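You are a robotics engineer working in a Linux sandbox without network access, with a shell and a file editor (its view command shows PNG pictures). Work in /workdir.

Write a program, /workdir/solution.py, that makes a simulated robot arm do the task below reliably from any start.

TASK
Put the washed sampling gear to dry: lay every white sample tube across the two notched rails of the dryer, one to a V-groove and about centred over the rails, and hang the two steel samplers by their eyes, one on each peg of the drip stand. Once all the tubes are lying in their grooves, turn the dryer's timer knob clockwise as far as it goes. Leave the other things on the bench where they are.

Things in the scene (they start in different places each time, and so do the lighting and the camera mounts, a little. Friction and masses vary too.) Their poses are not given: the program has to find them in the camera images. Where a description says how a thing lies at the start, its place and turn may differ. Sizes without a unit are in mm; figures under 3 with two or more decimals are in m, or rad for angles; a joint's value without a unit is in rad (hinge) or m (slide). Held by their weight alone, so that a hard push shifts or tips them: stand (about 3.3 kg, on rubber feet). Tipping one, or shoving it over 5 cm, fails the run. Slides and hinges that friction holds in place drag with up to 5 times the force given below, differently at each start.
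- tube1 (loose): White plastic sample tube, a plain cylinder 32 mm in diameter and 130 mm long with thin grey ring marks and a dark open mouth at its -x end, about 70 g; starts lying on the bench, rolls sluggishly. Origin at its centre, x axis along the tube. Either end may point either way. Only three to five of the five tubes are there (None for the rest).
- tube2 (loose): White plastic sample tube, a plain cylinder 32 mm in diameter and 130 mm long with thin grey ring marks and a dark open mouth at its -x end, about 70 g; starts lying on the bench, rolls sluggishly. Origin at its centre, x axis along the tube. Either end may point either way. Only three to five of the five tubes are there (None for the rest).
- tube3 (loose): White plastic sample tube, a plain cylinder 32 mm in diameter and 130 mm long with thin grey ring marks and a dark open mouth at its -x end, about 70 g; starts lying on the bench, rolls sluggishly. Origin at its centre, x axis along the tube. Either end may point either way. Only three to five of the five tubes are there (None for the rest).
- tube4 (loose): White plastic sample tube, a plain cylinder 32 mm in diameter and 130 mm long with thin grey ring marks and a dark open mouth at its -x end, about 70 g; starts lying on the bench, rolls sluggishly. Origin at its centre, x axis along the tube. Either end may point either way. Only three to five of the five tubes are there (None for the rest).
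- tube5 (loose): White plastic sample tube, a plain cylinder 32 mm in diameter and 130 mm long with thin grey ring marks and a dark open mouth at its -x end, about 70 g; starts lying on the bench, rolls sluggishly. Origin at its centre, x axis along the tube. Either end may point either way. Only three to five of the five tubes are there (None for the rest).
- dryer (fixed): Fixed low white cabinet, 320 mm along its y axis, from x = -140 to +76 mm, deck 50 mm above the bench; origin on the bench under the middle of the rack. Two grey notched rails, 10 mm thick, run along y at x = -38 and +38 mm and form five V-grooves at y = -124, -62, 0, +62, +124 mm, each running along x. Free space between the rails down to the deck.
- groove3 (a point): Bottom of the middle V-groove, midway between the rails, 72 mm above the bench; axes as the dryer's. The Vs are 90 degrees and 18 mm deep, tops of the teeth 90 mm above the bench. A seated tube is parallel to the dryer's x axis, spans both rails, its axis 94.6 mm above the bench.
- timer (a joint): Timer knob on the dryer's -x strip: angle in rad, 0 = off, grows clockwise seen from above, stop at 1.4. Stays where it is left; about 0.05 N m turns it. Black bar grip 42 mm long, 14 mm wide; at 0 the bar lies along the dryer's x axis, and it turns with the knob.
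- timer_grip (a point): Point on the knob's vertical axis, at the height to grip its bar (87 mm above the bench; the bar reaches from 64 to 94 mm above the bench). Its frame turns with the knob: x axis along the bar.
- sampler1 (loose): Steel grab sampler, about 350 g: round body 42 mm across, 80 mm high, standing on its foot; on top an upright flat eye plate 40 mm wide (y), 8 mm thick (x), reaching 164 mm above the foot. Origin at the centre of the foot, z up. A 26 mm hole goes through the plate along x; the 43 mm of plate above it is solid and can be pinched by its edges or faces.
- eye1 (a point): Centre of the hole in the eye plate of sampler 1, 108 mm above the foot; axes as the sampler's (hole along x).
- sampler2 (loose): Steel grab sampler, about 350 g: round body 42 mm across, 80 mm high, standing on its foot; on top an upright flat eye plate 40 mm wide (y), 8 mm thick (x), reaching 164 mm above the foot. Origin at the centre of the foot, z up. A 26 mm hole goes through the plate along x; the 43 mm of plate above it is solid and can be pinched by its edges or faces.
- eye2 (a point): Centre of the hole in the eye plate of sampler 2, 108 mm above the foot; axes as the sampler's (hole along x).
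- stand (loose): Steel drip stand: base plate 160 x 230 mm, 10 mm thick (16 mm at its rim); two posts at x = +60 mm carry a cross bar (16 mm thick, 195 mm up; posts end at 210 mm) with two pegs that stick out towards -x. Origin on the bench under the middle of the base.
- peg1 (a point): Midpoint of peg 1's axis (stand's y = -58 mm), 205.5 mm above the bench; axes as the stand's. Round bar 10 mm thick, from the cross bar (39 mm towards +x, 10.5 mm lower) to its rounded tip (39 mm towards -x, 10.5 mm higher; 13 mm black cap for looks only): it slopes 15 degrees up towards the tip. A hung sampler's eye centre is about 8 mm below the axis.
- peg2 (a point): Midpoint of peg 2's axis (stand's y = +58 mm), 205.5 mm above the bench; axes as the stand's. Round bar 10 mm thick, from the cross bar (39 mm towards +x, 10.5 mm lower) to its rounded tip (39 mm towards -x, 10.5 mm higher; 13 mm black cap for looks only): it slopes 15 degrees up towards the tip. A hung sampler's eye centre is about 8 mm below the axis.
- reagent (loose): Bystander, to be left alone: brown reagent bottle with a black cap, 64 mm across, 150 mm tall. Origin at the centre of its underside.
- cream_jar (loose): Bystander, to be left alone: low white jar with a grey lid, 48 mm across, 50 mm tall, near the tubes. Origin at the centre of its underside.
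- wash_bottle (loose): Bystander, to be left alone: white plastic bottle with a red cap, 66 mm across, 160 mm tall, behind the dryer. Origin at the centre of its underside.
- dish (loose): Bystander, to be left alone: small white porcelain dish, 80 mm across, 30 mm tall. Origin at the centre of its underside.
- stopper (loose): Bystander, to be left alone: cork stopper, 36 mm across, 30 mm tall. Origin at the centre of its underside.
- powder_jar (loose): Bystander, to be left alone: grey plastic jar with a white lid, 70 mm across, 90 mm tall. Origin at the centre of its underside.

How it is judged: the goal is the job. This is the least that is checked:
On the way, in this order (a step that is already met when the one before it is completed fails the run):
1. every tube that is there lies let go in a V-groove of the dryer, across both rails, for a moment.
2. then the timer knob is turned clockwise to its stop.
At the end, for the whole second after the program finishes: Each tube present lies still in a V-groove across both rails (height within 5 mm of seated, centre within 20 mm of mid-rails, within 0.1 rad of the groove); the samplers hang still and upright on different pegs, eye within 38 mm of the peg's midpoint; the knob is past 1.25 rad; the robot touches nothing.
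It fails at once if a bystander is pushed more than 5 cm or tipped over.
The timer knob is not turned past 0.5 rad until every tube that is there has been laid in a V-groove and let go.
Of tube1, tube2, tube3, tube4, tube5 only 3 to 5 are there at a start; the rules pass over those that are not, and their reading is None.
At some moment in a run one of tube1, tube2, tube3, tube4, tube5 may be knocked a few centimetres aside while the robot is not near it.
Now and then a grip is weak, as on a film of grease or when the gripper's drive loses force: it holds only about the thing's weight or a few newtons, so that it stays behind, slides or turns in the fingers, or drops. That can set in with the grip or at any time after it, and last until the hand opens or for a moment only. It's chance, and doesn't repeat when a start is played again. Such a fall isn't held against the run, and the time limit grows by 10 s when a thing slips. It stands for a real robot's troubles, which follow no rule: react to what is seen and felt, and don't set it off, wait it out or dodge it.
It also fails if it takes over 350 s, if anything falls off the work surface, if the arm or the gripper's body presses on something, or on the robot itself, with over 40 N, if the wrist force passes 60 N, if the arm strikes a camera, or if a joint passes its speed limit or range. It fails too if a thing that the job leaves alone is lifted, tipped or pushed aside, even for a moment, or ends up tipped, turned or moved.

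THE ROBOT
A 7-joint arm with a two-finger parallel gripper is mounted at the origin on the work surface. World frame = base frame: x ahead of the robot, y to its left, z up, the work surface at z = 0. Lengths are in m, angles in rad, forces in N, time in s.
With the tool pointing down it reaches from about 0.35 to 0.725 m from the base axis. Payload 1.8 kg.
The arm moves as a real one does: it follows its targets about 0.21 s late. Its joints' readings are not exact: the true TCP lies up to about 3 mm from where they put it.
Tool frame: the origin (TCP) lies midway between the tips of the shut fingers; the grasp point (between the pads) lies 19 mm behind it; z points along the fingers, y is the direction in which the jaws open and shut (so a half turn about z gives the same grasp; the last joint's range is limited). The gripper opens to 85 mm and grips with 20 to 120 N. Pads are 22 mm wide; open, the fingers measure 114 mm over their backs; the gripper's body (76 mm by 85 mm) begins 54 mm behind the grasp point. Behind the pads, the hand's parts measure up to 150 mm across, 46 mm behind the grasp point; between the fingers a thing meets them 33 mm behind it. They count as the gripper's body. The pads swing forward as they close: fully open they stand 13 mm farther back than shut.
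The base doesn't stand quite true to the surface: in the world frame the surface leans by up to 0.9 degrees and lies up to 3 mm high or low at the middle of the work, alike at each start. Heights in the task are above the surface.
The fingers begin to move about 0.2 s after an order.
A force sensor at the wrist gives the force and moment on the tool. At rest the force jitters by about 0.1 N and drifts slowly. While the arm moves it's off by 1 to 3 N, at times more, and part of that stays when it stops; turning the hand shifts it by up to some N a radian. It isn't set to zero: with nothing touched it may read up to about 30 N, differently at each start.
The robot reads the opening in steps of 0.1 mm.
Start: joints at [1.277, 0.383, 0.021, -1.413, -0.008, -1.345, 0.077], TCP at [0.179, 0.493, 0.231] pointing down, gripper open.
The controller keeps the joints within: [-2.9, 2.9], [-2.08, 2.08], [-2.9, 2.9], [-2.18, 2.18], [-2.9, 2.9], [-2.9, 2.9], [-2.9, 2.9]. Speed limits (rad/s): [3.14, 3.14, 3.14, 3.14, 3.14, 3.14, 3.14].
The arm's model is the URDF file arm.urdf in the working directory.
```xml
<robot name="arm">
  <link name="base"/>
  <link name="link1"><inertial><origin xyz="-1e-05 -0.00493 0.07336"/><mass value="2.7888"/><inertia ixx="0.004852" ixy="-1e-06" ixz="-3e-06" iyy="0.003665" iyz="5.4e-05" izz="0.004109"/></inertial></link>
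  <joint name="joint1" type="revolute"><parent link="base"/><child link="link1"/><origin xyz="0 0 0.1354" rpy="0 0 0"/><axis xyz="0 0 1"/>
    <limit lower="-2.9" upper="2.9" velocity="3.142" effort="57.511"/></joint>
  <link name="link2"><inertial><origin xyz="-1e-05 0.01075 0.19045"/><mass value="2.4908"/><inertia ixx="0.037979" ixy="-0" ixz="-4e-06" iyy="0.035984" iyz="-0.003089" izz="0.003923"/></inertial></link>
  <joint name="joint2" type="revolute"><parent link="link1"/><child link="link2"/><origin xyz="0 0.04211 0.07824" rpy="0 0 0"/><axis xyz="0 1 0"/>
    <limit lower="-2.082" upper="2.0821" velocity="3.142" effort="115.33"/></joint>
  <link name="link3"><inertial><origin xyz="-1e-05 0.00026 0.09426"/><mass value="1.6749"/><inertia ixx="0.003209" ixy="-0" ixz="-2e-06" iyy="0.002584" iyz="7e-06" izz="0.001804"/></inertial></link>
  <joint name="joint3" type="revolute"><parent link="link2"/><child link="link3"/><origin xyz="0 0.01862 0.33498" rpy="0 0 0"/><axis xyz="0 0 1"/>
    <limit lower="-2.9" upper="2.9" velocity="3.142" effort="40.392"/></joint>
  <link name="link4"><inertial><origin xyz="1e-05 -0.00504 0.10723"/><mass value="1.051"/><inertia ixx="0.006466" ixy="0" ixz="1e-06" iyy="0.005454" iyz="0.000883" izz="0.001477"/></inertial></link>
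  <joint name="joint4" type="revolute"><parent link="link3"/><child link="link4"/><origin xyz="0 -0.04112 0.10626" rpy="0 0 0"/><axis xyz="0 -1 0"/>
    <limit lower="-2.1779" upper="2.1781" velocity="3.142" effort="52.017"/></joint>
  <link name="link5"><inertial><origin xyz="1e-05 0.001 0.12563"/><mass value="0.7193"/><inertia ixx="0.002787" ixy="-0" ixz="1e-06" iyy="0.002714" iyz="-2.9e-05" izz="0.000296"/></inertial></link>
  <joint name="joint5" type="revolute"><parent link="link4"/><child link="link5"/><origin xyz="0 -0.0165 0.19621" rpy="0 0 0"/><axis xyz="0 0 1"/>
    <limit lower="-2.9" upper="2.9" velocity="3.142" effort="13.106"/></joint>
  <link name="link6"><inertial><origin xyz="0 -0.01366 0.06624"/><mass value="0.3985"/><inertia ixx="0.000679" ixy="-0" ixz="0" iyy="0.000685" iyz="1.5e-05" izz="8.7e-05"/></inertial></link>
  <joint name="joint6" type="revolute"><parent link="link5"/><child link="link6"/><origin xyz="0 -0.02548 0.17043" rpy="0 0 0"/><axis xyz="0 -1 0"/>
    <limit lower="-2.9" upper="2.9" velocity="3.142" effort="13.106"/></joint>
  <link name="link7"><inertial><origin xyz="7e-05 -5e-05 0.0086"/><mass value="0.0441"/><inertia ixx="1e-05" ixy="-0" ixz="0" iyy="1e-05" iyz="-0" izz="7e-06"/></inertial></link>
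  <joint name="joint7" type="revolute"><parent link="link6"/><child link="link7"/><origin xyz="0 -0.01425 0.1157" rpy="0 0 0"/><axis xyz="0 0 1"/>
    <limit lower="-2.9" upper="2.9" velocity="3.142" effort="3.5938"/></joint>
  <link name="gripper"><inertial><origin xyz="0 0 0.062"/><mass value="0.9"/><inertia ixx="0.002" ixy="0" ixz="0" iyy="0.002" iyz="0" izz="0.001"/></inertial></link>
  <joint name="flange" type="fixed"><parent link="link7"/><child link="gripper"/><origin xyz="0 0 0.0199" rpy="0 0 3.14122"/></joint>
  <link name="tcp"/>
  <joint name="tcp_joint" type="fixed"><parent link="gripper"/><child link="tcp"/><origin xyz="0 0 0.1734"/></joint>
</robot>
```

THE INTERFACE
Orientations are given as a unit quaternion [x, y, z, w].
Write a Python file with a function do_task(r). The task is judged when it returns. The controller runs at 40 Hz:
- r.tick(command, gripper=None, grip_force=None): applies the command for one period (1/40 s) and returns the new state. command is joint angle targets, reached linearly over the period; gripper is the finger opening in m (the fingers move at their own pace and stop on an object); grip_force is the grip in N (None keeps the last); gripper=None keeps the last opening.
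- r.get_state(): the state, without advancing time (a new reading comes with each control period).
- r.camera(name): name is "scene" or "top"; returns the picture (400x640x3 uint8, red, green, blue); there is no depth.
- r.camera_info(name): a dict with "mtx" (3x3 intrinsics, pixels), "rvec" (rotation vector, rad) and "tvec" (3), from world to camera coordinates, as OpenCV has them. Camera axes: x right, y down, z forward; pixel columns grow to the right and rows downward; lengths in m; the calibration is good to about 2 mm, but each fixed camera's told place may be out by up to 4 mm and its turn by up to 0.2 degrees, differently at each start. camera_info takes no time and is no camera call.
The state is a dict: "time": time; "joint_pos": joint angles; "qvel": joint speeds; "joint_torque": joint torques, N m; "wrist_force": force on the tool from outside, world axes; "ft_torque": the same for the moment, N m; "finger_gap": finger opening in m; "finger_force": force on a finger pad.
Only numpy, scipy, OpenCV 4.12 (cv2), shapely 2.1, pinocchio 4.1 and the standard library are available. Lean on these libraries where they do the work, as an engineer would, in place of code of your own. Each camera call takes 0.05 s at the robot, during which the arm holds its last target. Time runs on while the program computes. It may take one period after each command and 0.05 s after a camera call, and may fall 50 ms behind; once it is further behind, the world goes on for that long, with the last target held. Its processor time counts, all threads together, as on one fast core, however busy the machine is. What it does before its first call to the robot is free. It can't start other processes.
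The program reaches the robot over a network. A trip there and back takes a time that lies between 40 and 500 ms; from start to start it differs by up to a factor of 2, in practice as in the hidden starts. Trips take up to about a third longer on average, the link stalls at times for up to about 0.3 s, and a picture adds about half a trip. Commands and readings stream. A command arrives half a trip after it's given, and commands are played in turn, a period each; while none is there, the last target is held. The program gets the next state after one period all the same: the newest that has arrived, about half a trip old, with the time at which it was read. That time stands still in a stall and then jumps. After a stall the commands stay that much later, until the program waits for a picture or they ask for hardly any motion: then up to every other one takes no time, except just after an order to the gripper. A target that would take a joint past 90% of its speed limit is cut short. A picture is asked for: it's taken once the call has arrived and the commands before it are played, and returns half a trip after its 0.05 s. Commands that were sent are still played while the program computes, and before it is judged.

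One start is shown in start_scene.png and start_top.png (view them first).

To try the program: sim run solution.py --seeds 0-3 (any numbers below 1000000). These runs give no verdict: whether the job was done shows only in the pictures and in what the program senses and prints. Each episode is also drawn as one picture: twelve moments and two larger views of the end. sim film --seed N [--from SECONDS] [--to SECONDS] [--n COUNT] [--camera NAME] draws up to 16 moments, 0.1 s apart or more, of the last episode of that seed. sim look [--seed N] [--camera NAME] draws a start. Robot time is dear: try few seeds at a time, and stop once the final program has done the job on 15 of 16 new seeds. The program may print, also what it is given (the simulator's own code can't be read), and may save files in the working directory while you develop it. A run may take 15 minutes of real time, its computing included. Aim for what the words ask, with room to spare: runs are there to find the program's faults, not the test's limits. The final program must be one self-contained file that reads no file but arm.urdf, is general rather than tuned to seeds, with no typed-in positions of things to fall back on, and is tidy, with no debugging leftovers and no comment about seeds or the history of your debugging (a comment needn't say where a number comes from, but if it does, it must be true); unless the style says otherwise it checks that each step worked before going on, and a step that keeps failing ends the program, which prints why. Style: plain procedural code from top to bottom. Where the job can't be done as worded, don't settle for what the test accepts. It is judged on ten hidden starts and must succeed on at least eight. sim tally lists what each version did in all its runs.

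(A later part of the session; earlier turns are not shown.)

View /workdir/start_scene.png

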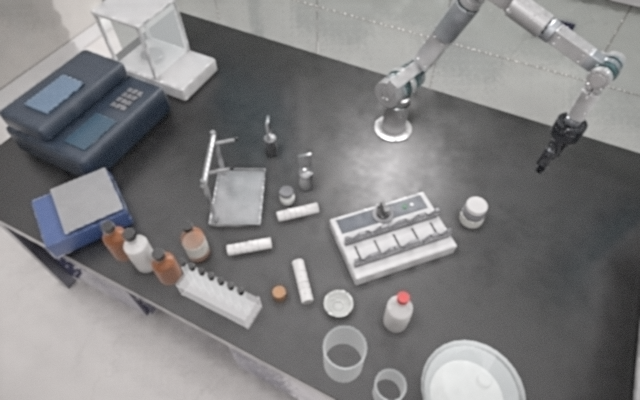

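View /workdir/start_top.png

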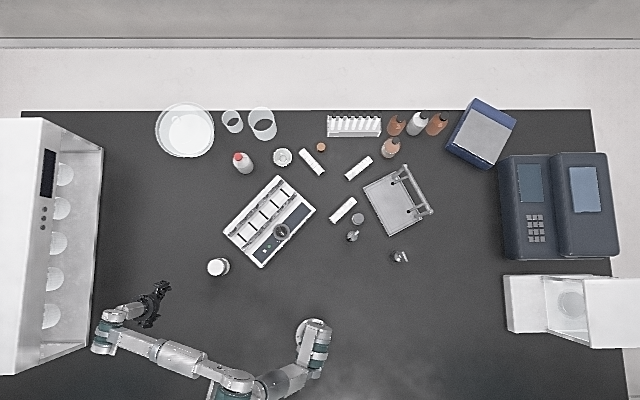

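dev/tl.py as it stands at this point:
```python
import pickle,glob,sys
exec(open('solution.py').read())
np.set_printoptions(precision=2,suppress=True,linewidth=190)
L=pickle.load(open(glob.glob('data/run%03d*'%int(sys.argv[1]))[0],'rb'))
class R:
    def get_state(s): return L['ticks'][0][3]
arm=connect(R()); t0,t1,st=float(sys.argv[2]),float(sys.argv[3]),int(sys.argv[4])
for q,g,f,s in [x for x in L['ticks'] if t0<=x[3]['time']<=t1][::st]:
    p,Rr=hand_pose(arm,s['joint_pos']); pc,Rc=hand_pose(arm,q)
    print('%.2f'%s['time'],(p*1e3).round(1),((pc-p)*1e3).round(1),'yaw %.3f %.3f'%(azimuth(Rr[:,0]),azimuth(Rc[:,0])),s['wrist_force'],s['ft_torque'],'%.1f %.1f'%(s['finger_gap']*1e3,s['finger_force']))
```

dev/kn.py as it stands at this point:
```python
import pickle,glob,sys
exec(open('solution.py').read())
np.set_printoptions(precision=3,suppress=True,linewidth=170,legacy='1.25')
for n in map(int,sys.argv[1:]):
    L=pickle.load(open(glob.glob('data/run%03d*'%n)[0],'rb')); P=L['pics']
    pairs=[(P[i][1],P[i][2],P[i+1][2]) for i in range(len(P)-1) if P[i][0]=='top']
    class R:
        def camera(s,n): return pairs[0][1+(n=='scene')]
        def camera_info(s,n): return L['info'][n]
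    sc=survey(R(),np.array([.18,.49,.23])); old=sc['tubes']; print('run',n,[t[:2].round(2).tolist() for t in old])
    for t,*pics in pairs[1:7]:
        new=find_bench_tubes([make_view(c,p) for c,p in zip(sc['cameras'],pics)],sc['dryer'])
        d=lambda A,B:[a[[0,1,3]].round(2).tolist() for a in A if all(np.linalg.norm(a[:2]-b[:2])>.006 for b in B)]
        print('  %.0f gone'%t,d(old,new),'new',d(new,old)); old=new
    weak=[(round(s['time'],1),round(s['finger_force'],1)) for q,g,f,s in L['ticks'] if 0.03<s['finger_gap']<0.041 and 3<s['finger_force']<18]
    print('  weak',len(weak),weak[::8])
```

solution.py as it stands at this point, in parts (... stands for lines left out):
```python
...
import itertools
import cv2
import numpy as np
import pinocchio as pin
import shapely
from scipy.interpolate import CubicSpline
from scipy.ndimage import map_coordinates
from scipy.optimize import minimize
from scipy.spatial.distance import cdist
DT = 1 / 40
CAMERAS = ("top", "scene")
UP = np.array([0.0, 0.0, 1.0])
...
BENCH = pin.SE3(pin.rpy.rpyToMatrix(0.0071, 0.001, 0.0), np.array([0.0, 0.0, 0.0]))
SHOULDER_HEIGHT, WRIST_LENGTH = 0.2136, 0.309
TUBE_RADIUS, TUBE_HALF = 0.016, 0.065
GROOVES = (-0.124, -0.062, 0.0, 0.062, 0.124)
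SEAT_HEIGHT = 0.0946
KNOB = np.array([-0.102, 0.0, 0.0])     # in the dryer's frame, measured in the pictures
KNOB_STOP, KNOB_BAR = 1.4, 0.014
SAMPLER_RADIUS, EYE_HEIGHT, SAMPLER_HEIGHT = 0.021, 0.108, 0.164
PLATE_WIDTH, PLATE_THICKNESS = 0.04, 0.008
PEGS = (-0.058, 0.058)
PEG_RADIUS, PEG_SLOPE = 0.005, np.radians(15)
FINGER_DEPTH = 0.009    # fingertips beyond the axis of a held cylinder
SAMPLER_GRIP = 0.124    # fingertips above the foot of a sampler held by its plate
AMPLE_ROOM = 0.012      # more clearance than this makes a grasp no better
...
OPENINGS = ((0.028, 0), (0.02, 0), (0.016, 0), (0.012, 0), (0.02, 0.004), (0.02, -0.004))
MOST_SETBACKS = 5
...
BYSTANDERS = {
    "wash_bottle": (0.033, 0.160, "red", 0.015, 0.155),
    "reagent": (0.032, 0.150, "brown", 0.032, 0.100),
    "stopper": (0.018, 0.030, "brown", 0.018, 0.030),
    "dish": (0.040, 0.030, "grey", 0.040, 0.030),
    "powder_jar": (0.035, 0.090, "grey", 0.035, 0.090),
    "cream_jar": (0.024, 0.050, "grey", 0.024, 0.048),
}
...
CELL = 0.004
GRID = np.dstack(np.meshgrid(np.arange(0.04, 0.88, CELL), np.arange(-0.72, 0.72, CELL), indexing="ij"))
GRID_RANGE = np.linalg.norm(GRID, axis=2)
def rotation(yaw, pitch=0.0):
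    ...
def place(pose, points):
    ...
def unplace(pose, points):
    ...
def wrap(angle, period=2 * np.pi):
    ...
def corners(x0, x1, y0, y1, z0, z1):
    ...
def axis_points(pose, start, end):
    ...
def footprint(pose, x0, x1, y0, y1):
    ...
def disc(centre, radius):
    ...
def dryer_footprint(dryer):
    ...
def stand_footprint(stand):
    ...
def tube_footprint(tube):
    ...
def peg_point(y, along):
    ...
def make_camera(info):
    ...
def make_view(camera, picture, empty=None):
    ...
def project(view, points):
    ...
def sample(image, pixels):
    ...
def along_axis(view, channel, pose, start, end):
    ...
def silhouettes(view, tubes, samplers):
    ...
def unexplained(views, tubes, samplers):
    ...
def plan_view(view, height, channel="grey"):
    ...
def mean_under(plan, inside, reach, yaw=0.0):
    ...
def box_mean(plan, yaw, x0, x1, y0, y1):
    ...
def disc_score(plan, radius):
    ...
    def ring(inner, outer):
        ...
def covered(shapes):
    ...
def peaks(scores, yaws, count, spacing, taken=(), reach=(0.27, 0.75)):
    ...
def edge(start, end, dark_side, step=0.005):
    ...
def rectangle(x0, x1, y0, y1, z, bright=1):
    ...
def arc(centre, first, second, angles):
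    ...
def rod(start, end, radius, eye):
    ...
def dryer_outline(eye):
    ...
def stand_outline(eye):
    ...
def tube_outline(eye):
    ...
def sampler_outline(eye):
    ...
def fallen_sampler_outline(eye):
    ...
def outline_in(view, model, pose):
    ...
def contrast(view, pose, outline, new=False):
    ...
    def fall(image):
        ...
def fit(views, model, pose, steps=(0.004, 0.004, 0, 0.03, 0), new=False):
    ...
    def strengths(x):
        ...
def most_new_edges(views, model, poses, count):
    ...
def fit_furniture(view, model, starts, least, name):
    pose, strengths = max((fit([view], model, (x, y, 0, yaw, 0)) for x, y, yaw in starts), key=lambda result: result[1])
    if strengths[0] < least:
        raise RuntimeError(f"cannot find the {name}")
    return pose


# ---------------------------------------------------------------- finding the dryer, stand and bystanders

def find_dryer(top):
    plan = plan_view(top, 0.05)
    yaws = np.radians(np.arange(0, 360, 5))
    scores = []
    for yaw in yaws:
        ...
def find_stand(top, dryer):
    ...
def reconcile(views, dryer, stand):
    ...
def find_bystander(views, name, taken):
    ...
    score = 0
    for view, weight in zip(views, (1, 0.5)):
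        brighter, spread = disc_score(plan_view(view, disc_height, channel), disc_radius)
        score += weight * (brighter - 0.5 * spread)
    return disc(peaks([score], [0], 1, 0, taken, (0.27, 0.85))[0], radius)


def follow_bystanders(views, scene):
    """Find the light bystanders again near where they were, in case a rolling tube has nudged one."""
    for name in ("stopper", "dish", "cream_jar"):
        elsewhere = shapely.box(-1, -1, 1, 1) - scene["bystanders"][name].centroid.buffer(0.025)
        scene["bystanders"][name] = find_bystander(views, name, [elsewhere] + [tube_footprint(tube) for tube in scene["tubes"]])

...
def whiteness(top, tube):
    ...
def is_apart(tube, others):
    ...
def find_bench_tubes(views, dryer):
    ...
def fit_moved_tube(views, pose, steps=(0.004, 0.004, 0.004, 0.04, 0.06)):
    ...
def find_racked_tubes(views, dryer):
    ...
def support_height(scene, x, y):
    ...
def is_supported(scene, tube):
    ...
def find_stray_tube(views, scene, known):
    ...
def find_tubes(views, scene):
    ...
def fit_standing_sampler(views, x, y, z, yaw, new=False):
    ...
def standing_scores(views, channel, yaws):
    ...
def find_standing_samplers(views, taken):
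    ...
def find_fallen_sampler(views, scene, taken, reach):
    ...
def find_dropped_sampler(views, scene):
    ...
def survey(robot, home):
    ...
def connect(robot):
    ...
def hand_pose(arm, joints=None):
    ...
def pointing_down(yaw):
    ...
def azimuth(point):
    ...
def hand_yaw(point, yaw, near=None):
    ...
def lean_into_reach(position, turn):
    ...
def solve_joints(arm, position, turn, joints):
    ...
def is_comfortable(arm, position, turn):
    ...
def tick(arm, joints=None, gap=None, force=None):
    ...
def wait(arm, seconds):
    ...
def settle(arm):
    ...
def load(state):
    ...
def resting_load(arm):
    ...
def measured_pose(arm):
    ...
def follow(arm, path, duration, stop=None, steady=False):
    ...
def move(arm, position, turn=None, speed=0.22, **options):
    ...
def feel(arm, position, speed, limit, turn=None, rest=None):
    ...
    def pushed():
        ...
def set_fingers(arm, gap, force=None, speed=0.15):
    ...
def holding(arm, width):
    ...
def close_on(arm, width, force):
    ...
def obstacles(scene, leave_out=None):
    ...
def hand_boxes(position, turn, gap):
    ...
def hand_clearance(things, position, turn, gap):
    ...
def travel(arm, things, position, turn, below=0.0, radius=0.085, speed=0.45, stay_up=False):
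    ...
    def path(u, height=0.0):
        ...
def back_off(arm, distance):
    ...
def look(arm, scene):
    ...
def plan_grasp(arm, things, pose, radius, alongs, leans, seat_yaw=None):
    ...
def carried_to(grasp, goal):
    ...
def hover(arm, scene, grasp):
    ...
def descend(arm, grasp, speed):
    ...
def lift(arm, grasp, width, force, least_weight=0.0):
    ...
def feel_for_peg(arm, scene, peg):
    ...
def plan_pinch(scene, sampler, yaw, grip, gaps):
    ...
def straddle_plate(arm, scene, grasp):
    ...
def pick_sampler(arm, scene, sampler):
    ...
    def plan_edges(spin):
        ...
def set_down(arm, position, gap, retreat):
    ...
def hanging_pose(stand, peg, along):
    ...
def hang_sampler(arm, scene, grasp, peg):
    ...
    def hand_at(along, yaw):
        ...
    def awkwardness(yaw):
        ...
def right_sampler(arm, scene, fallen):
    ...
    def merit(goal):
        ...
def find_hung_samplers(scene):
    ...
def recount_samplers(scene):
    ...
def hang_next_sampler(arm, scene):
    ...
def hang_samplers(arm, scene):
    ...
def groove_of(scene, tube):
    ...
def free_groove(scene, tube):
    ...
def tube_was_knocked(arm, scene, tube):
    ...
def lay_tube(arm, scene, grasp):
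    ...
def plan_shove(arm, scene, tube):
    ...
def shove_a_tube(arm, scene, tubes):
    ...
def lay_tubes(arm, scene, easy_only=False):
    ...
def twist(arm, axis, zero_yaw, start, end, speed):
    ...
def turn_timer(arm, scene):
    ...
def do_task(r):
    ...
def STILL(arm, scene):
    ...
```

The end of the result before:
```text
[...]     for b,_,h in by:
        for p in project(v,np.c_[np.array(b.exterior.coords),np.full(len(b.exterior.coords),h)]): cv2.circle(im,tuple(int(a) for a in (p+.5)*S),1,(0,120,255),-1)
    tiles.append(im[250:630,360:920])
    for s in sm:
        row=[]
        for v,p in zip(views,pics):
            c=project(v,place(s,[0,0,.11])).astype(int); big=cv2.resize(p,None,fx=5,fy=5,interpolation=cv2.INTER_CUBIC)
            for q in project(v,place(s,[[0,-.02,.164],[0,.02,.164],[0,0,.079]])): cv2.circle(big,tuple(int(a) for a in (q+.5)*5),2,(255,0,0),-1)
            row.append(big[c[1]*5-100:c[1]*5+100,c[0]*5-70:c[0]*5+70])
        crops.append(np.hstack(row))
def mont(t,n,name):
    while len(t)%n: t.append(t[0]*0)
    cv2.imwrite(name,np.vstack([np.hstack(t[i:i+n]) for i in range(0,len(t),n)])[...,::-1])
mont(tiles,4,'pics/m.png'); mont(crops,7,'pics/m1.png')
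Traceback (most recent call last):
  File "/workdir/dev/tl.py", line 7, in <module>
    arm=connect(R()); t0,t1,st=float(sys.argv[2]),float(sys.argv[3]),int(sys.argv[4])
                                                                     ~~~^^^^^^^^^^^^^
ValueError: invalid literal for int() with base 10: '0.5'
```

```bash
cd /workdir; python3 dev/tl.py 16 52 66 12; python3 - <<'E'
import pickle,glob
L=pickle.load(open(glob.glob('data/run016*')[0],'rb'))
for t,a in L['notes']:
    if a[0]=='fallen': print(t,a[2]['along'],a[2]['lean'],a[2]['turn'].round(2))
E
sim film --seed 0 --from 53 --to 64 --n 16 --camera top; sim --help; sim run --help
```

```text
52.01 [498.7 -35.9 263.5] [ -37.5 -103.5    0.5] yaw -0.444 -0.944 [10.38 -7.47 -8.6 ] [-0.09  0.02 -0.12] 38.8 100.9
52.31 [ 474.9 -109.8  263.9] [ -86.2 -134.9    0.1] yaw -0.801 -1.555 [  7.73 -10.53  -9.14] [-0.08 -0.02 -0.12] 38.8 100.9
52.61 [ 416.2 -214.2  265.2] [-117.  -105.4   -1.2] yaw -1.371 -2.139 [  5.34 -13.31  -7.95] [-0.16 -0.05 -0.11] 38.8 100.9
52.92 [ 326.7 -304.4  266.5] [-91.1 -48.2  -2.5] yaw -1.998 -2.512 [ -1.85 -15.67  -8.29] [-0.15 -0.06 -0.08] 38.8 100.9
53.21 [ 253.  -349.6  267.2] [-36.3 -10.3  -3.2] yaw -2.433 -2.620 [ -4.32 -12.31  -8.35] [-0.13  0.01 -0.06] 38.8 100.9
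53.51 [ 220.  -362.3  267. ] [ -3.5   2.3 -18.9] yaw -2.614 -2.621 [ -6.57 -10.92  -9.21] [-0.14 -0.03 -0.03] 38.8 101.0
53.80 [ 222.  -357.2  254.4] [ -5.5  -2.8 -93. ] yaw -2.615 -2.621 [-5.53 -8.61 -9.05] [ 0.02 -0.22 -0.06] 38.8 100.9
54.11 [ 219.5 -361.   182. ] [ -2.9   1.  -80.5] yaw -2.618 -2.621 [ -5.21 -12.04  -8.53] [-0.14 -0.11 -0.02] 38.8 101.0
54.41 [ 214.3 -363.5  114. ] [  2.3   3.5 -14.2] yaw -2.629 -2.621 [ -6.16 -10.14 -10.08] [-0.14 -0.07 -0.03] 38.8 101.4
54.71 [ 216.3 -361.1  100.9] [ 0.2  1.1 -1.1] yaw -2.619 -2.621 [-6.91 -9.26 -9.09] [-0.1  -0.08 -0.04] 38.8 101.1
55.02 [ 215.7 -357.5   96.8] [ 0.9 -2.5  3. ] yaw -2.610 -2.621 [ -6.9  -10.44 -10.46] [-0.19  0.06 -0.06] 38.8 101.1
55.31 [ 213.1 -356.2   95.5] [ 3.5 -3.8  4.2] yaw -2.604 -2.621 [ -5.65 -10.79 -11.74] [-0.36  0.26 -0.08] 38.8 101.1
55.61 [ 205.4 -356.1   94. ] [11.2 -3.8  5.8] yaw -2.599 -2.621 [ -6.1  -10.61 -14.56] [-0.65  0.81 -0.12] 38.8 101.1
55.90 [ 203.4 -353.    90.8] [13.1 -7.   9. ] yaw -2.605 -2.621 [ -3.19  -8.37 -16.43] [-0.82  1.16 -0.17] 38.8 101.2
56.22 [ 199.5 -351.8   88.6] [17.  -8.2 11.1] yaw -2.630 -2.621 [ -2.61  -7.48 -19.24] [-0.93  1.53 -0.14] 38.8 101.4
56.52 [ 201.8 -351.6   89.2] [14.8 -8.4 10.5] yaw -2.649 -2.621 [ -0.15  -6.98 -18.8 ] [-0.98  1.64 -0.2 ] 38.8 101.5
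56.79 [ 211.9 -357.2   96.3] [  4.7  -2.8 -16.4] yaw -2.635 -2.621 [ -0.07  -6.61 -19.02] [-0.92  1.68 -0.19] 38.8 101.5
57.12 [ 215.7 -358.2   78.1] [  0.8  -1.8 -22.3] yaw -2.621 -2.621 [ -1.06  -5.2  -19.79] [-0.93  1.73 -0.12] 38.8 101.5
57.41 [ 216.5 -359.7   57.4] [ 0.1 -0.3 -1.7] yaw -2.623 -2.621 [  0.17  -5.97 -19.13] [-0.92  1.72 -0.18] 38.8 101.5
57.70 [ 216.6 -360.4   56.1] [-0.1  0.4 -0.3] yaw -2.620 -2.621 [ -0.03  -6.34 -18.79] [-0.91  1.7  -0.22] 38.8 101.5
58.02 [ 216.6 -360.1   55.5] [-0.1  0.1 -3.3] yaw -2.621 -2.621 [  0.24  -5.9  -18.7 ] [-0.9   1.7  -0.18] 38.8 101.5
58.31 [ 216.6 -360.2   52.4] [-0.   0.2 -3.8] yaw -2.620 -2.621 [ -0.16  -6.22 -18.73] [-0.9   1.69 -0.19] 38.8 101.5
58.61 [ 216.5 -360.1   48.8] [ 0.1  0.1 -3.8] yaw -2.621 -2.621 [  0.03  -5.91 -18.69] [-0.9   1.7  -0.18] 38.8 101.5
58.92 [ 216.6 -360.2   45.1] [-0.   0.2 -3.8] yaw -2.621 -2.621 [  0.48  -5.57 -19.1 ] [-0.9   1.71 -0.17] 38.8 101.5
59.22 [ 216.6 -360.2   41.5] [-0.1  0.2 -3.8] yaw -2.621 -2.621 [  0.23  -6.39 -18.88] [-0.91  1.7  -0.21] 38.8 101.5
59.52 [ 216.6 -360.2   38. ] [-0.1  0.2 -3.8] yaw -2.621 -2.621 [  0.35  -6.49 -18.76] [-0.87  1.63 -0.19] 38.8 101.5
59.81 [ 217.8 -361.    37.6] [-0.8  0.5  0.2] yaw -2.630 -2.651 [-2.26 -5.92 -9.38] [0.01 0.33 0.02] 38.8 101.6
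60.11 [ 219.4 -360.3   36.5] [-2.3 -0.3  1.3] yaw -2.615 -2.651 [  1.98  -6.72 -14.67] [-0.51  0.97 -0.25] 44.2 0.0
60.41 [ 217.5 -360.5   36.6] [-0.5 -0.1  1.2] yaw -2.639 -2.651 [ -0.21  -5.97 -14.37] [-0.52  1.03 -0.19] 59.2 0.0
60.72 [ 214.7 -361.5   36.3] [2.3 0.9 1.6] yaw -2.648 -2.651 [ -0.4   -6.94 -14.87] [-0.56  1.06 -0.24] 74.6 0.0
61.01 [ 212.8 -361.2   36. ] [ 0.9 -1.3  2.9] yaw -2.653 -2.651 [  0.32  -6.42 -15.65] [-0.6   1.14 -0.15] 75.0 0.2
61.31 [ 211.2 -361.1   38.2] [-28.4 -18.9   9.5] yaw -2.669 -2.651 [  0.2   -5.34 -15.59] [-0.59  1.14 -0.14] 75.0 0.3
61.61 [ 184.6 -377.7   47.5] [-25.8 -16.1   7.3] yaw -2.673 -2.651 [ -1.87  -5.39 -16.29] [-0.59  1.2  -0.11] 75.0 0.0
61.91 [ 158.9 -394.6   55.3] [-0.8  0.5 11.6] yaw -2.648 -2.651 [  0.19  -6.9  -14.78] [-0.55  1.08 -0.25] 75.0 0.0
62.22 [ 158.8 -395.    69.5] [-0.8  0.8 77.1] yaw -2.702 -2.651 [  0.72  -7.41 -15.11] [-0.51  1.21 -0.29] 75.0 0.0
62.52 [ 160.5 -395.6  144.7] [-2.4  1.4 54.5] yaw -2.674 -2.651 [  2.27  -5.73 -14.25] [-0.5   0.99 -0.21] 75.0 0.0
62.80 [ 160.9 -392.9  193.6] [-2.9 -1.3  6.4] yaw -2.664 -2.648 [  1.26  -6.7  -13.64] [-0.5   0.98 -0.19] 75.0 0.0
63.11 [ 158.1 -394.1  199.9] [-0.  -0.1  0.1] yaw -2.654 -2.635 [  0.04  -5.97 -14.66] [-0.51  1.02 -0.19] 75.0 0.0
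63.42 [ 154.  -396.5  199.7] [4.1 2.4 0.3] yaw -2.653 -2.627 [ -1.91  -7.72 -14.11] [-0.52  0.95 -0.22] 75.0 0.0
63.72 [ 155.4 -394.9  199.6] [2.6 0.8 0.4] yaw -2.647 -2.623 [ -3.88  -8.91 -12.84] [-0.47  0.73 -0.17] 75.0 0.0
64.01 [ 165.1 -389.8  200. ] [-7.  -4.4 -0. ] yaw -2.631 -2.621 [-6.81 -9.95 -8.14] [-0.39  0.37 -0.12] 75.0 0.0
64.31 [ 165.7 -387.4  199. ] [-7.7 -6.7  1. ] yaw -2.636 -2.621 [ -6.84 -10.48  -5.61] [-0.27  0.19 -0.07] 75.0 0.0
64.61 [ 165.5 -388.1  199.7] [-7.4 -6.1 14.9] yaw -2.635 -2.621 [-5.8  -9.38 -4.65] [-0.18  0.03 -0.05] 75.0 0.0
64.92 [ 158.3 -391.9  212. ] [ 1.7 -1.7 11.1] yaw -2.623 -2.613 [ -6.41 -10.31  -3.43] [-0.2   0.05 -0.04] 75.0 0.0
65.21 [ 160.4 -392.9  221.8] [40.5 13.7  1.3] yaw -2.612 -2.450 [ -6.8  -10.09  -4.53] [-0.19  0.05 -0.04] 75.0 0.0
65.51 [ 197.  -380.6  224.9] [112.1  65.9  -1.9] yaw -2.458 -1.987 [ -3.93 -12.29  -4.03] [-0.23  0.04 -0.05] 75.0 0.0
65.81 [ 299.8 -321.7  224.5] [135.  170.3  -1.4] yaw -2.036 -1.256 [  1.8  -10.92  -1.06] [-0.22 -0.03 -0.06] 75.0 0.0
40.8333 0.042 0.25 [[ 0.92 -0.32  0.23]
 [-0.31 -0.95 -0.08]
 [ 0.25 -0.   -0.97]]
69.3417 0.042 0.4 [[ 0.7   0.65 -0.3 ]
 [ 0.6  -0.76 -0.25]
 [-0.39  0.   -0.92]]
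97.65 0.042 0.4 [[-0.73 -0.61  0.31]
 [-0.57  0.79  0.24]
 [-0.39 -0.   -0.92]]
picture: /workdir/pics/part_5_0.png
usage: sim [-h] {run,look,film,tally} ...

positional arguments:
  {run,look,film,tally}

options:
  -h, --help            show this help message and exit
usage: sim run [-h] [--seeds SEEDS] [--film] program

positional arguments:
  program

options:
  -h, --help     show this help message and exit
  --seeds SEEDS
  --film
```

```bash
cd /workdir; cat > dev/by.py <<'E'
import pickle,glob,sys
exec(open('solution.py').read())
np.set_printoptions(precision=3,suppress=True,linewidth=170,legacy='1.25')
for n in map(int,sys.argv[1:]):
    L=pickle.load(open(glob.glob('data/run%03d*'%n)[0],'rb')); P=L['pics']
    pairs=[(P[i][1],P[i][2],P[i+1][2]) for i in range(len(P)-1) if P[i][0]=='top']
    class R:
        def camera(s,n): return pairs[0][1+(n=='scene')]
        def camera_info(s,n): return L['info'][n]
    sc=survey(R(),np.array([.18,.49,.23])); sc['tubes']=[]
    for t,*pics in pairs:
        old=dict(sc['bystanders']); follow_bystanders([make_view(c,p) for c,p in zip(sc['cameras'],pics)],sc)
        m={k:round(old[k].centroid.distance(v.centroid),3) for k,v in sc['bystanders'].items() if old[k].centroid.distance(v.centroid)>.005}
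        if m: print(n,round(t),m)
E
export OMP_NUM_THREADS=1; python3 dev/by.py 13 14 15 16; python3 dev/kn.py 5 6 7 8 9 10 11 12
cat > dev/rr.py <<'E'
import pickle,glob
exec(open('solution.py').read())
for f in sorted(glob.glob('data/cap*')):
    d=pickle.load(open(f,'rb'))
    class R:
        def camera(s,n): return d[n][0]
        def camera_info(s,n): return d[n+'_info']
    sc=survey(R(),np.array([.18,.49,.23]))
    stops=shapely.union_all([dryer_footprint(sc['dryer']),stand_footprint(sc['stand'])]+[disc(p,.021) for p in sc['standing']])
    def run(t,s):
        x=stops.intersection(footprint(t,-.04,.04,0,s*.6))
        return 60 if x.is_empty else round(100*x.distance(shapely.Point(t[:2])))
    print(f[5:10],[(t[:2].round(2).tolist(),run(t,-1),run(t,1)) for t in sorted(sc['tubes'],key=lambda t:-t[0])])
E
python3 dev/rr.py
```

```bash
cd /workdir; python3 dev/tl.py 15 53 77 10 | cut -c1-75,130-
```

```text
15 52 {'dish': 0.02}
run 5 [[0.45, -0.01], [0.55, -0.04], [0.68, -0.15]]
  72 gone [[0.68, -0.15, 1.32]] new []
  91 gone [[0.45, -0.01, 0.81]] new []
  109 gone [[0.55, -0.04, 0.84]] new []
  111 gone [] new []
  113 gone [] new []
  116 gone [] new []
  weak 7 [(15.0, 3.1)]
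run 6 [[0.6, -0.11], [0.38, -0.25], [0.56, 0.11]]
  72 gone [[0.6, -0.11, 2.33]] new [[0.52, -0.18, 2.51]]
  89 gone [[0.56, 0.11, 1.09]] new []
  109 gone [[0.52, -0.18, 2.51]] new []
  130 gone [[0.38, -0.25, 2.34]] new []
  146 gone [] new []
  weak 6 [(29.5, 16.5)]
run 7 [[0.67, -0.04], [0.57, -0.0], [0.53, -0.13], [0.42, -0.05]]
  74 gone [[0.67, -0.04, 1.71], [0.57, -0.0, 1.97], [0.53, -0.13, 2.46]] new [[0.7, -0.03, 1.67], [0.62, 0.05, 2.37], [0.61, 0.0, 2.44]]
  92 gone [[0.42, -0.05, 1.56]] new []
  111 gone [[0.7, -0.03, 1.67]] new []
  131 gone [[0.61, 0.0, 2.23]] new []
  149 gone [[0.62, 0.05, 2.24]] new []
  164 gone [] new []
  weak 8 [(29.1, 3.5)]
run 8 [[0.61, -0.07], [0.45, -0.07], [0.41, -0.2], [0.64, -0.22], [0.52, -0.16]]
  76 gone [[0.45, -0.07, 0.51]] new [[0.37, 0.13, 0.34]]
  93 gone [[0.37, 0.13, 0.34]] new []
  104 gone [] new []
  122 gone [[0.61, -0.07, 1.96]] new []
  142 gone [[0.41, -0.2, 2.21]] new []
  161 gone [[0.64, -0.22, 0.81]] new []
  weak 113 [(83.2, 16.0), (83.4, 10.7), (83.6, 10.7), (83.8, 10.7), (84.0, 10.6), (84.2, 10.6), (84.4, 10.6), (84.6, 10.6), (84.8, 10.6), (85.0, 10.6), (85.2, 10.6), (85.4, 10.6), (130.3, 7.7), (130.5, 7.5), (177.9, 9.6)]
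run 9 [[0.6, 0.13], [0.65, -0.03], [0.46, -0.08]]
  22 gone [[0.65, -0.03, 2.77]] new []
  40 gone [[0.6, 0.13, 0.4]] new []
  56 gone [] new []
  76 gone [[0.46, -0.08, 1.56]] new []
  weak 7 [(9.7, 15.3)]
run 10 [[0.66, -0.08], [0.55, -0.08], [0.42, 0.07], [0.47, -0.09]]
  25 gone [[0.66, -0.08, 1.39], [0.55, -0.08, 1.8], [0.47, -0.09, 2.12]] new [[0.69, -0.02, 1.86]]
  39 gone [] new []
  54 gone [] new []
  68 gone [] new []
  83 gone [] new []
  98 gone [] new []
  weak 3 [(9.2, 15.2)]
run 11 [[0.67, -0.06], [0.61, -0.22], [0.71, 0.07], [0.48, -0.12]]
  21 gone [[0.67, -0.06, 2.86], [0.71, 0.07, 1.23], [0.48, -0.12, 2.0]] new [[0.71, 0.02, 2.72], [0.65, -0.05, 2.02]]
  41 gone [[0.71, 0.02, 2.72]] new []
  66 gone [[0.65, -0.05, 2.02]] new []
  85 gone [[0.61, -0.22, 0.24]] new []
  155 gone [] new []
  173 gone [] new []
  weak 43 [(17.4, 14.3), (48.6, 5.4), (48.8, 5.3), (49.0, 5.3), (49.2, 5.3), (49.4, 5.1)]
run 12 [[0.65, 0.02], [0.45, -0.12], [0.7, -0.16], [0.63, -0.11], [0.56, 0.01]]
  21 gone [[0.7, -0.16, 0.33]] new []
  39 gone [[0.65, 0.02, 1.44]] new []
  58 gone [[0.45, -0.12, 2.58], [0.63, -0.11, 0.2]] new [[0.41, -0.04, 2.59]]
  76 gone [[0.56, 0.01, 1.51]] new []
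  96 gone [[0.41, -0.04, 2.59]] new []
  165 gone [] new []
  weak 248 [(9.3, 5.9), (30.4, 17.0), (30.6, 17.0), (30.8, 17.0), (31.0, 17.0), (31.2, 17.0), (31.4, 17.0), (31.6, 17.0), (31.8, 17.0), (32.0, 17.0), (32.2, 17.0), (32.4, 17.0), (32.6, 17.0), (32.8, 17.0), (33.0, 17.0), (33.2, 17.0), (33.4, 17.0), (33.6, 17.0), (33.8, 17.0), (34.0, 17.0), (34.2, 17.0), (34.4, 17.0), (34.6, 17.0), (34.8, 17.0), (35.0, 17.0), (35.2, 17.0), (35.4, 17.0), (35.6, 17.0), (35.8, 17.0), (36.0, 17.0), (36.2, 17.0)]
cap00 [([0.66, -0.09], 60, 19), ([0.56, -0.24], 60, 22), ([0.55, 0.01], 35, 6), ([0.5, -0.11], 25, 21)]
cap01 [([0.64, -0.01], 60, 21), ([0.58, -0.12], 60, 15), ([0.57, 0.1], 14, 33)]
cap02 [([0.56, -0.16], 60, 35), ([0.56, -0.01], 60, 6), ([0.43, -0.11], 19, 14)]
cap03 [([0.68, -0.15], 60, 23), ([0.55, -0.04], 60, 60), ([0.45, -0.01], 60, 60)]
cap04 [([0.7, -0.13], 60, 60), ([0.55, -0.17], 60, 9), ([0.51, -0.02], 11, 20), ([0.43, 0.08], 8, 39), ([0.39, -0.19], 6, 60)]
cap05 [([0.68, -0.06], 60, 25), ([0.59, 0.01], 60, 60), ([0.56, -0.2], 60, 60), ([0.5, -0.15], 60, 60), ([0.47, -0.02], 60, 60)]
cap06 [([0.6, -0.11], 60, 13), ([0.56, 0.11], 60, 10), ([0.38, -0.25], 60, 60)]
cap07 [([0.64, -0.22], 60, 60), ([0.61, -0.07], 60, 60), ([0.52, -0.16], 60, 18), ([0.45, -0.07], 60, 60), ([0.41, -0.2], 60, 5)]
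cap08 [([0.7, -0.16], 60, 38), ([0.65, 0.02], 60, 60), ([0.63, -0.11], 23, 30), ([0.56, 0.01], 60, 60), ([0.45, -0.12], 60, 14)]
cap09 [([0.67, -0.04], 60, 60), ([0.57, -0.0], 60, 60), ([0.53, -0.13], 60, 22), ([0.42, -0.05], 60, 60)]
cap10 [([0.68, -0.01], 60, 14), ([0.65, -0.14], 36, 26), ([0.46, 0.0], 12, 27), ([0.44, -0.13], 23, 14)]
cap11 [([0.66, -0.08], 60, 60), ([0.55, -0.08], 60, 60), ([0.47, -0.09], 60, 60), ([0.42, 0.07], 60, 60)]
cap12 [([0.65, -0.03], 60, 20), ([0.6, 0.13], 60, 7), ([0.46, -0.08], 60, 60)]
cap13 [([0.71, 0.07], 60, 9), ([0.67, -0.06], 24, 28), ([0.61, -0.22], 21, 27), ([0.48, -0.12], 60, 60)]
```

```text
54.63 [173.7 496.4 223.1] [0. 0. 0.] yaw 1.234 1.234 [2.21 0.02 0.57] [-0.0
54.88 [173.7 496.4 223.1] [ 9.3 -2.7  0. ] yaw 1.234 1.207 [ 2.07 -0.07  0.
55.13 [177.9 494.9 223. ] [ 56.1 -19.6   0.1] yaw 1.218 1.058 [2.48 0.01 0.
55.39 [220.3 479.1 223.5] [111.8 -57.9  -0.4] yaw 1.094 0.751 [1.96 0.99 0.
55.62 [302.2 440.8 223.6] [ 144.8 -128.    -0.5] yaw 0.846 0.324 [ 2.69  1.
55.89 [423.  341.7 223.5] [ 109.5 -182.9   -0.5] yaw 0.424 -0.145 [4.52 1.7
56.14 [517.7 196.8 223.6] [  47.  -195.    -0.5] yaw -0.038 -0.563 [ 2.39 -
56.38 [560.6  45.2 223.6] [  -0.7 -156.7   -0.5] yaw -0.452 -0.854 [ 1.45 -
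56.62 [563.2 -83.9 223.8] [-13.1 -79.5  -0.7] yaw -0.786 -0.989 [-0.59 -3.2
56.89 [ 551.6 -156.   223.7] [ -3.3 -15.   -0.7] yaw -0.973 -1.009 [ 0.7  -
57.13 [ 548.5 -169.7  223.2] [ -0.2  -1.3 -26.5] yaw -1.009 -1.009 [ 1.77 -
57.38 [ 550.5 -170.2  208. ] [ -2.2  -0.8 -90.2] yaw -1.009 -1.009 [ 0.32 -
57.64 [ 551.6 -167.7  137.2] [ -3.3  -3.3 -82. ] yaw -1.005 -1.009 [ 1.59 -
58.08 [ 550.  -167.8   51.3] [-1.8 -3.2 -4.3] yaw -1.006 -1.009 [ 1.3  -3.0
58.35 [ 549.  -170.    47.7] [-0.7 -1.  -0.7] yaw -1.008 -1.009 [ 1.21 -3.2
58.55 [ 548.5 -170.7   47.2] [-0.3 -0.3 -2.1] yaw -1.009 -1.009 [ 1.46 -3.0
58.84 [ 548.4 -171.1   46.8] [-0.1  0.1 -8. ] yaw -1.009 -1.009 [ 1.01 -2.6
59.10 [ 548.2 -171.1   42. ] [ 0.   0.1 -9.4] yaw -1.009 -1.009 [ 1.95 -2.8
59.34 [ 548.2 -171.1   36.1] [ 0.1  0.1 -9.7] yaw -1.009 -1.009 [ 1.3  -3.2
59.59 [ 548.2 -171.2   29.9] [ 0.1  0.2 -9.7] yaw -1.008 -1.009 [ 1.29 -3.3
59.84 [ 548.2 -171.2   23.6] [ 0.1  0.2 -9.7] yaw -1.009 -1.009 [ 1.17 -2.9
60.09 [ 548.2 -171.3   17.4] [ 0.1  0.3 -9.7] yaw -1.009 -1.009 [ 1.53 -2.7
60.34 [ 548.2 -171.3   11.1] [ 0.1  0.3 -4.1] yaw -1.009 -1.009 [ 1.54 -2.8
60.58 [ 548.1 -171.3    7.4] [ 0.1  0.3 -0.4] yaw -1.009 -1.009 [ 1.2  -3.0
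60.84 [ 548.2 -171.3    7.1] [ 0.1  0.3 -0.1] yaw -1.009 -1.009 [ 1.3  -3.3
61.09 [ 548.3 -171.     7. ] [ 0. -0. -0.] yaw -1.009 -1.009 [ 1.52 -3.15  
61.35 [ 548.3 -170.9    7. ] [ 0.  -0.1 -0. ] yaw -1.009 -1.009 [ 1.37 -3.2
61.59 [ 548.6 -171.     7.2] [-0.3  0.  -0.2] yaw -1.008 -1.009 [ 1.73 -2.8
61.84 [ 548.5 -171.     7.2] [-0.3  0.  -0.2] yaw -1.008 -1.009 [ 1.57 -2.4
62.10 [ 548.6 -171.     7.2] [-0.3  0.   4.7] yaw -1.008 -1.009 [ 1.72 -2.6
62.34 [ 548.2 -171.     7.3] [ 0.1 -0.  11.7] yaw -1.008 -1.009 [ 2.57 -3.1
62.60 [ 545.7 -170.5   15. ] [ 2.5 -0.5 22.4] yaw -1.008 -1.009 [ 1.26 -2.8
62.85 [ 547.6 -170.9   31.4] [ 0.7 -0.1 17.6] yaw -1.009 -1.008 [ 1.84 -3.2
63.10 [ 548.4 -170.7   47.3] [-0.2 -0.3  1.7] yaw -1.007 -0.935 [ 0.77 -3. 
63.34 [ 548.2 -170.7   48.7] [ 0.1 -0.3  0.3] yaw -0.954 -0.687 [ 1.49 -3.1
63.60 [ 548.2 -170.7   48.8] [ 0.1 -0.3  0.2] yaw -0.743 -0.283 [ 0.78 -2.7
63.84 [ 548.2 -170.7   48.8] [ 0.1 -0.3  0.2] yaw -0.389 0.179 [ 2.46 -2.49
64.09 [ 548.1 -170.7   48.8] [ 0.1 -0.3  0.2] yaw 0.065 0.571 [ 3.53 -3.12 
64.35 [ 548.2 -170.7   48.8] [ 0.1 -0.3  0.2] yaw 0.490 0.800 [ 3.6  -2.36 
64.59 [ 548.1 -170.7   48.8] [ 0.1 -0.3  0.2] yaw 0.750 0.859 [ 3.03 -0.34 
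64.85 [ 548.2 -170.7   48.8] [ 0.1 -0.3 14.1] yaw 0.853 0.859 [ 2.3  -0.91 
65.09 [ 547.9 -170.4   58. ] [ 0.4 -0.6 53.9] yaw 0.861 0.859 [ 1.93 -1.28 
65.34 [ 549.1 -170.7  100.1] [-0.8 -0.1 21.9] yaw 0.863 0.859 [ 1.44 -0.52 
65.60 [ 548.5 -170.7  120. ] [ 3.2 11.6  2. ] yaw 0.861 0.859 [ 2.68 -0.27 
65.84 [ 548.5 -168.8  121.8] [13.3 53.2  0.2] yaw 0.854 0.859 [ 2.41 -2.1  
66.09 [ 559.3 -129.7  122.5] [12.2 93.8 -0.5] yaw 0.855 0.859 [ 1.8  -1.82 
66.35 [572.1 -55.7 123.8] [ -5.1 124.9  -1.8] yaw 0.853 0.859 [ 2.41  0.11 
66.60 [573.9  44.9 124.3] [-32.8 133.5  -2.3] yaw 0.849 0.859 [ 3.71 -2.87 
66.84 [553.8 151.9 124.3] [-52.9 116.9  -2.3] yaw 0.848 0.859 [2.67 0.13 0.
67.09 [515.4 250.4 124.3] [-51.7  77.1  -2.3] yaw 0.852 0.859 [ 3.4  -0.44 
67.35 [473.7 320.2 124.2] [-30.4  33.6  -2.2] yaw 0.852 0.859 [ 1.76 -0.01 
67.46 [460.5 338.4 124.2] [-21.   20.   -2.2] yaw 0.852 0.859 [ 3.24 -0.94 
67.84 [442.4 356.6 122.5] [ -2.9   1.8 -17.3] yaw 0.857 0.859 [ 2.69 -0.62 
68.10 [440.2 357.3 121.6] [ -0.7   1.1 -18. ] yaw 0.858 0.859 [ 2.32 -0.37 
68.33 [439.3 357.9 109.4] [ 0.3  0.5 -5.8] yaw 0.858 0.859 [ 2.78 -0.18 -0.
68.60 [439.4 358.3 104.4] [ 0.1  0.  -0.8] yaw 0.859 0.859 [ 2.3  -0.57 -0.
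68.84 [439.5 358.4 103.8] [ 0.   0.  -1.2] yaw 0.859 0.859 [ 2.95 -0.39 -0.
69.09 [439.5 358.4 103. ] [-0. -0. -4.] yaw 0.859 0.859 [ 2.89 -0.71  0.03]
69.34 [439.5 358.4  99.9] [ 0.  -0.  -4.3] yaw 0.859 0.859 [ 2.79 -0.98 -0.
69.59 [439.5 358.4  96.5] [-0.   0.  -4.3] yaw 0.859 0.859 [ 2.53 -0.73 -0.
69.84 [439.5 358.4  93. ] [-0.   0.  -4.4] yaw 0.859 0.859 [ 2.51 -1.18 -0.
70.10 [439.5 358.4  89.4] [-0.   0.  -1.8] yaw 0.859 0.859 [ 2.88 -0.38 -0.
70.35 [439.4 358.5  87.8] [ 0.1 -0.1 -0.2] yaw 0.860 0.859 [ 3.   -0.49 -0.
70.59 [439.4 358.5  87.6] [ 0.1 -0.1 -0. ] yaw 0.860 0.859 [ 2.61 -0.51 -0.
70.85 [439.6 358.3  87.7] [-0.1  0.  -0.1] yaw 0.860 0.859 [ 2.8  -0.75  0.
71.08 [439.5 358.4  87.7] [ 0.  -0.   2.6] yaw 0.860 0.859 [ 2.79 -0.99  0.
71.34 [439.3 358.1  87.7] [ 0.3  0.3 32.2] yaw 0.860 0.859 [ 2.87 -0.66  0.
71.59 [439.2 357.7 110.2] [ 0.4  0.7 18.7] yaw 0.860 0.859 [ 3.06 -0.16  0.
71.79 [439.1 358.5 122. ] [ 0.4 -0.1 60.6] yaw 0.859 0.859 [ 2.57 -0.2  -0.
72.08 [440.1 358.7 156.1] [-0.6 -0.3 66. ] yaw 0.860 0.859 [ 2.36 -0.37  0.
72.34 [439.  358.4 191.6] [-5.5  5.5 31.4] yaw 0.860 0.869 [ 1.68 -0.74 -0.
72.59 [438.9 358.8 219.3] [-60.6  49.6   3.7] yaw 0.860 0.954 [ 2.61 -0.39 
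72.85 [428.2 368.1 225.4] [-152.    96.9   -2.4] yaw 0.877 1.098 [ 3.92 -2.
73.08 [358.8 424.7 225. ] [-165.5   67.5   -1.9] yaw 0.983 1.209 [ 3.52 -1.
73.35 [247.7 479.9 225. ] [-74.   16.4  -2. ] yaw 1.134 1.234 [ 2.05 -1.28 
76.35 [173.7 496.4 223.1] [ 0. -0. -0.] yaw 1.234 1.234 [ 2.61 -0.25  0.78]
76.60 [173.7 496.4 223.1] [ 5.2 -1.7 -0. ] yaw 1.234 1.246 [2.35 0.08 0.17]
76.85 [176.2 495.5 223.1] [ 28.4 -10.    0. ] yaw 1.246 1.306 [ 1.38 -0.1
```

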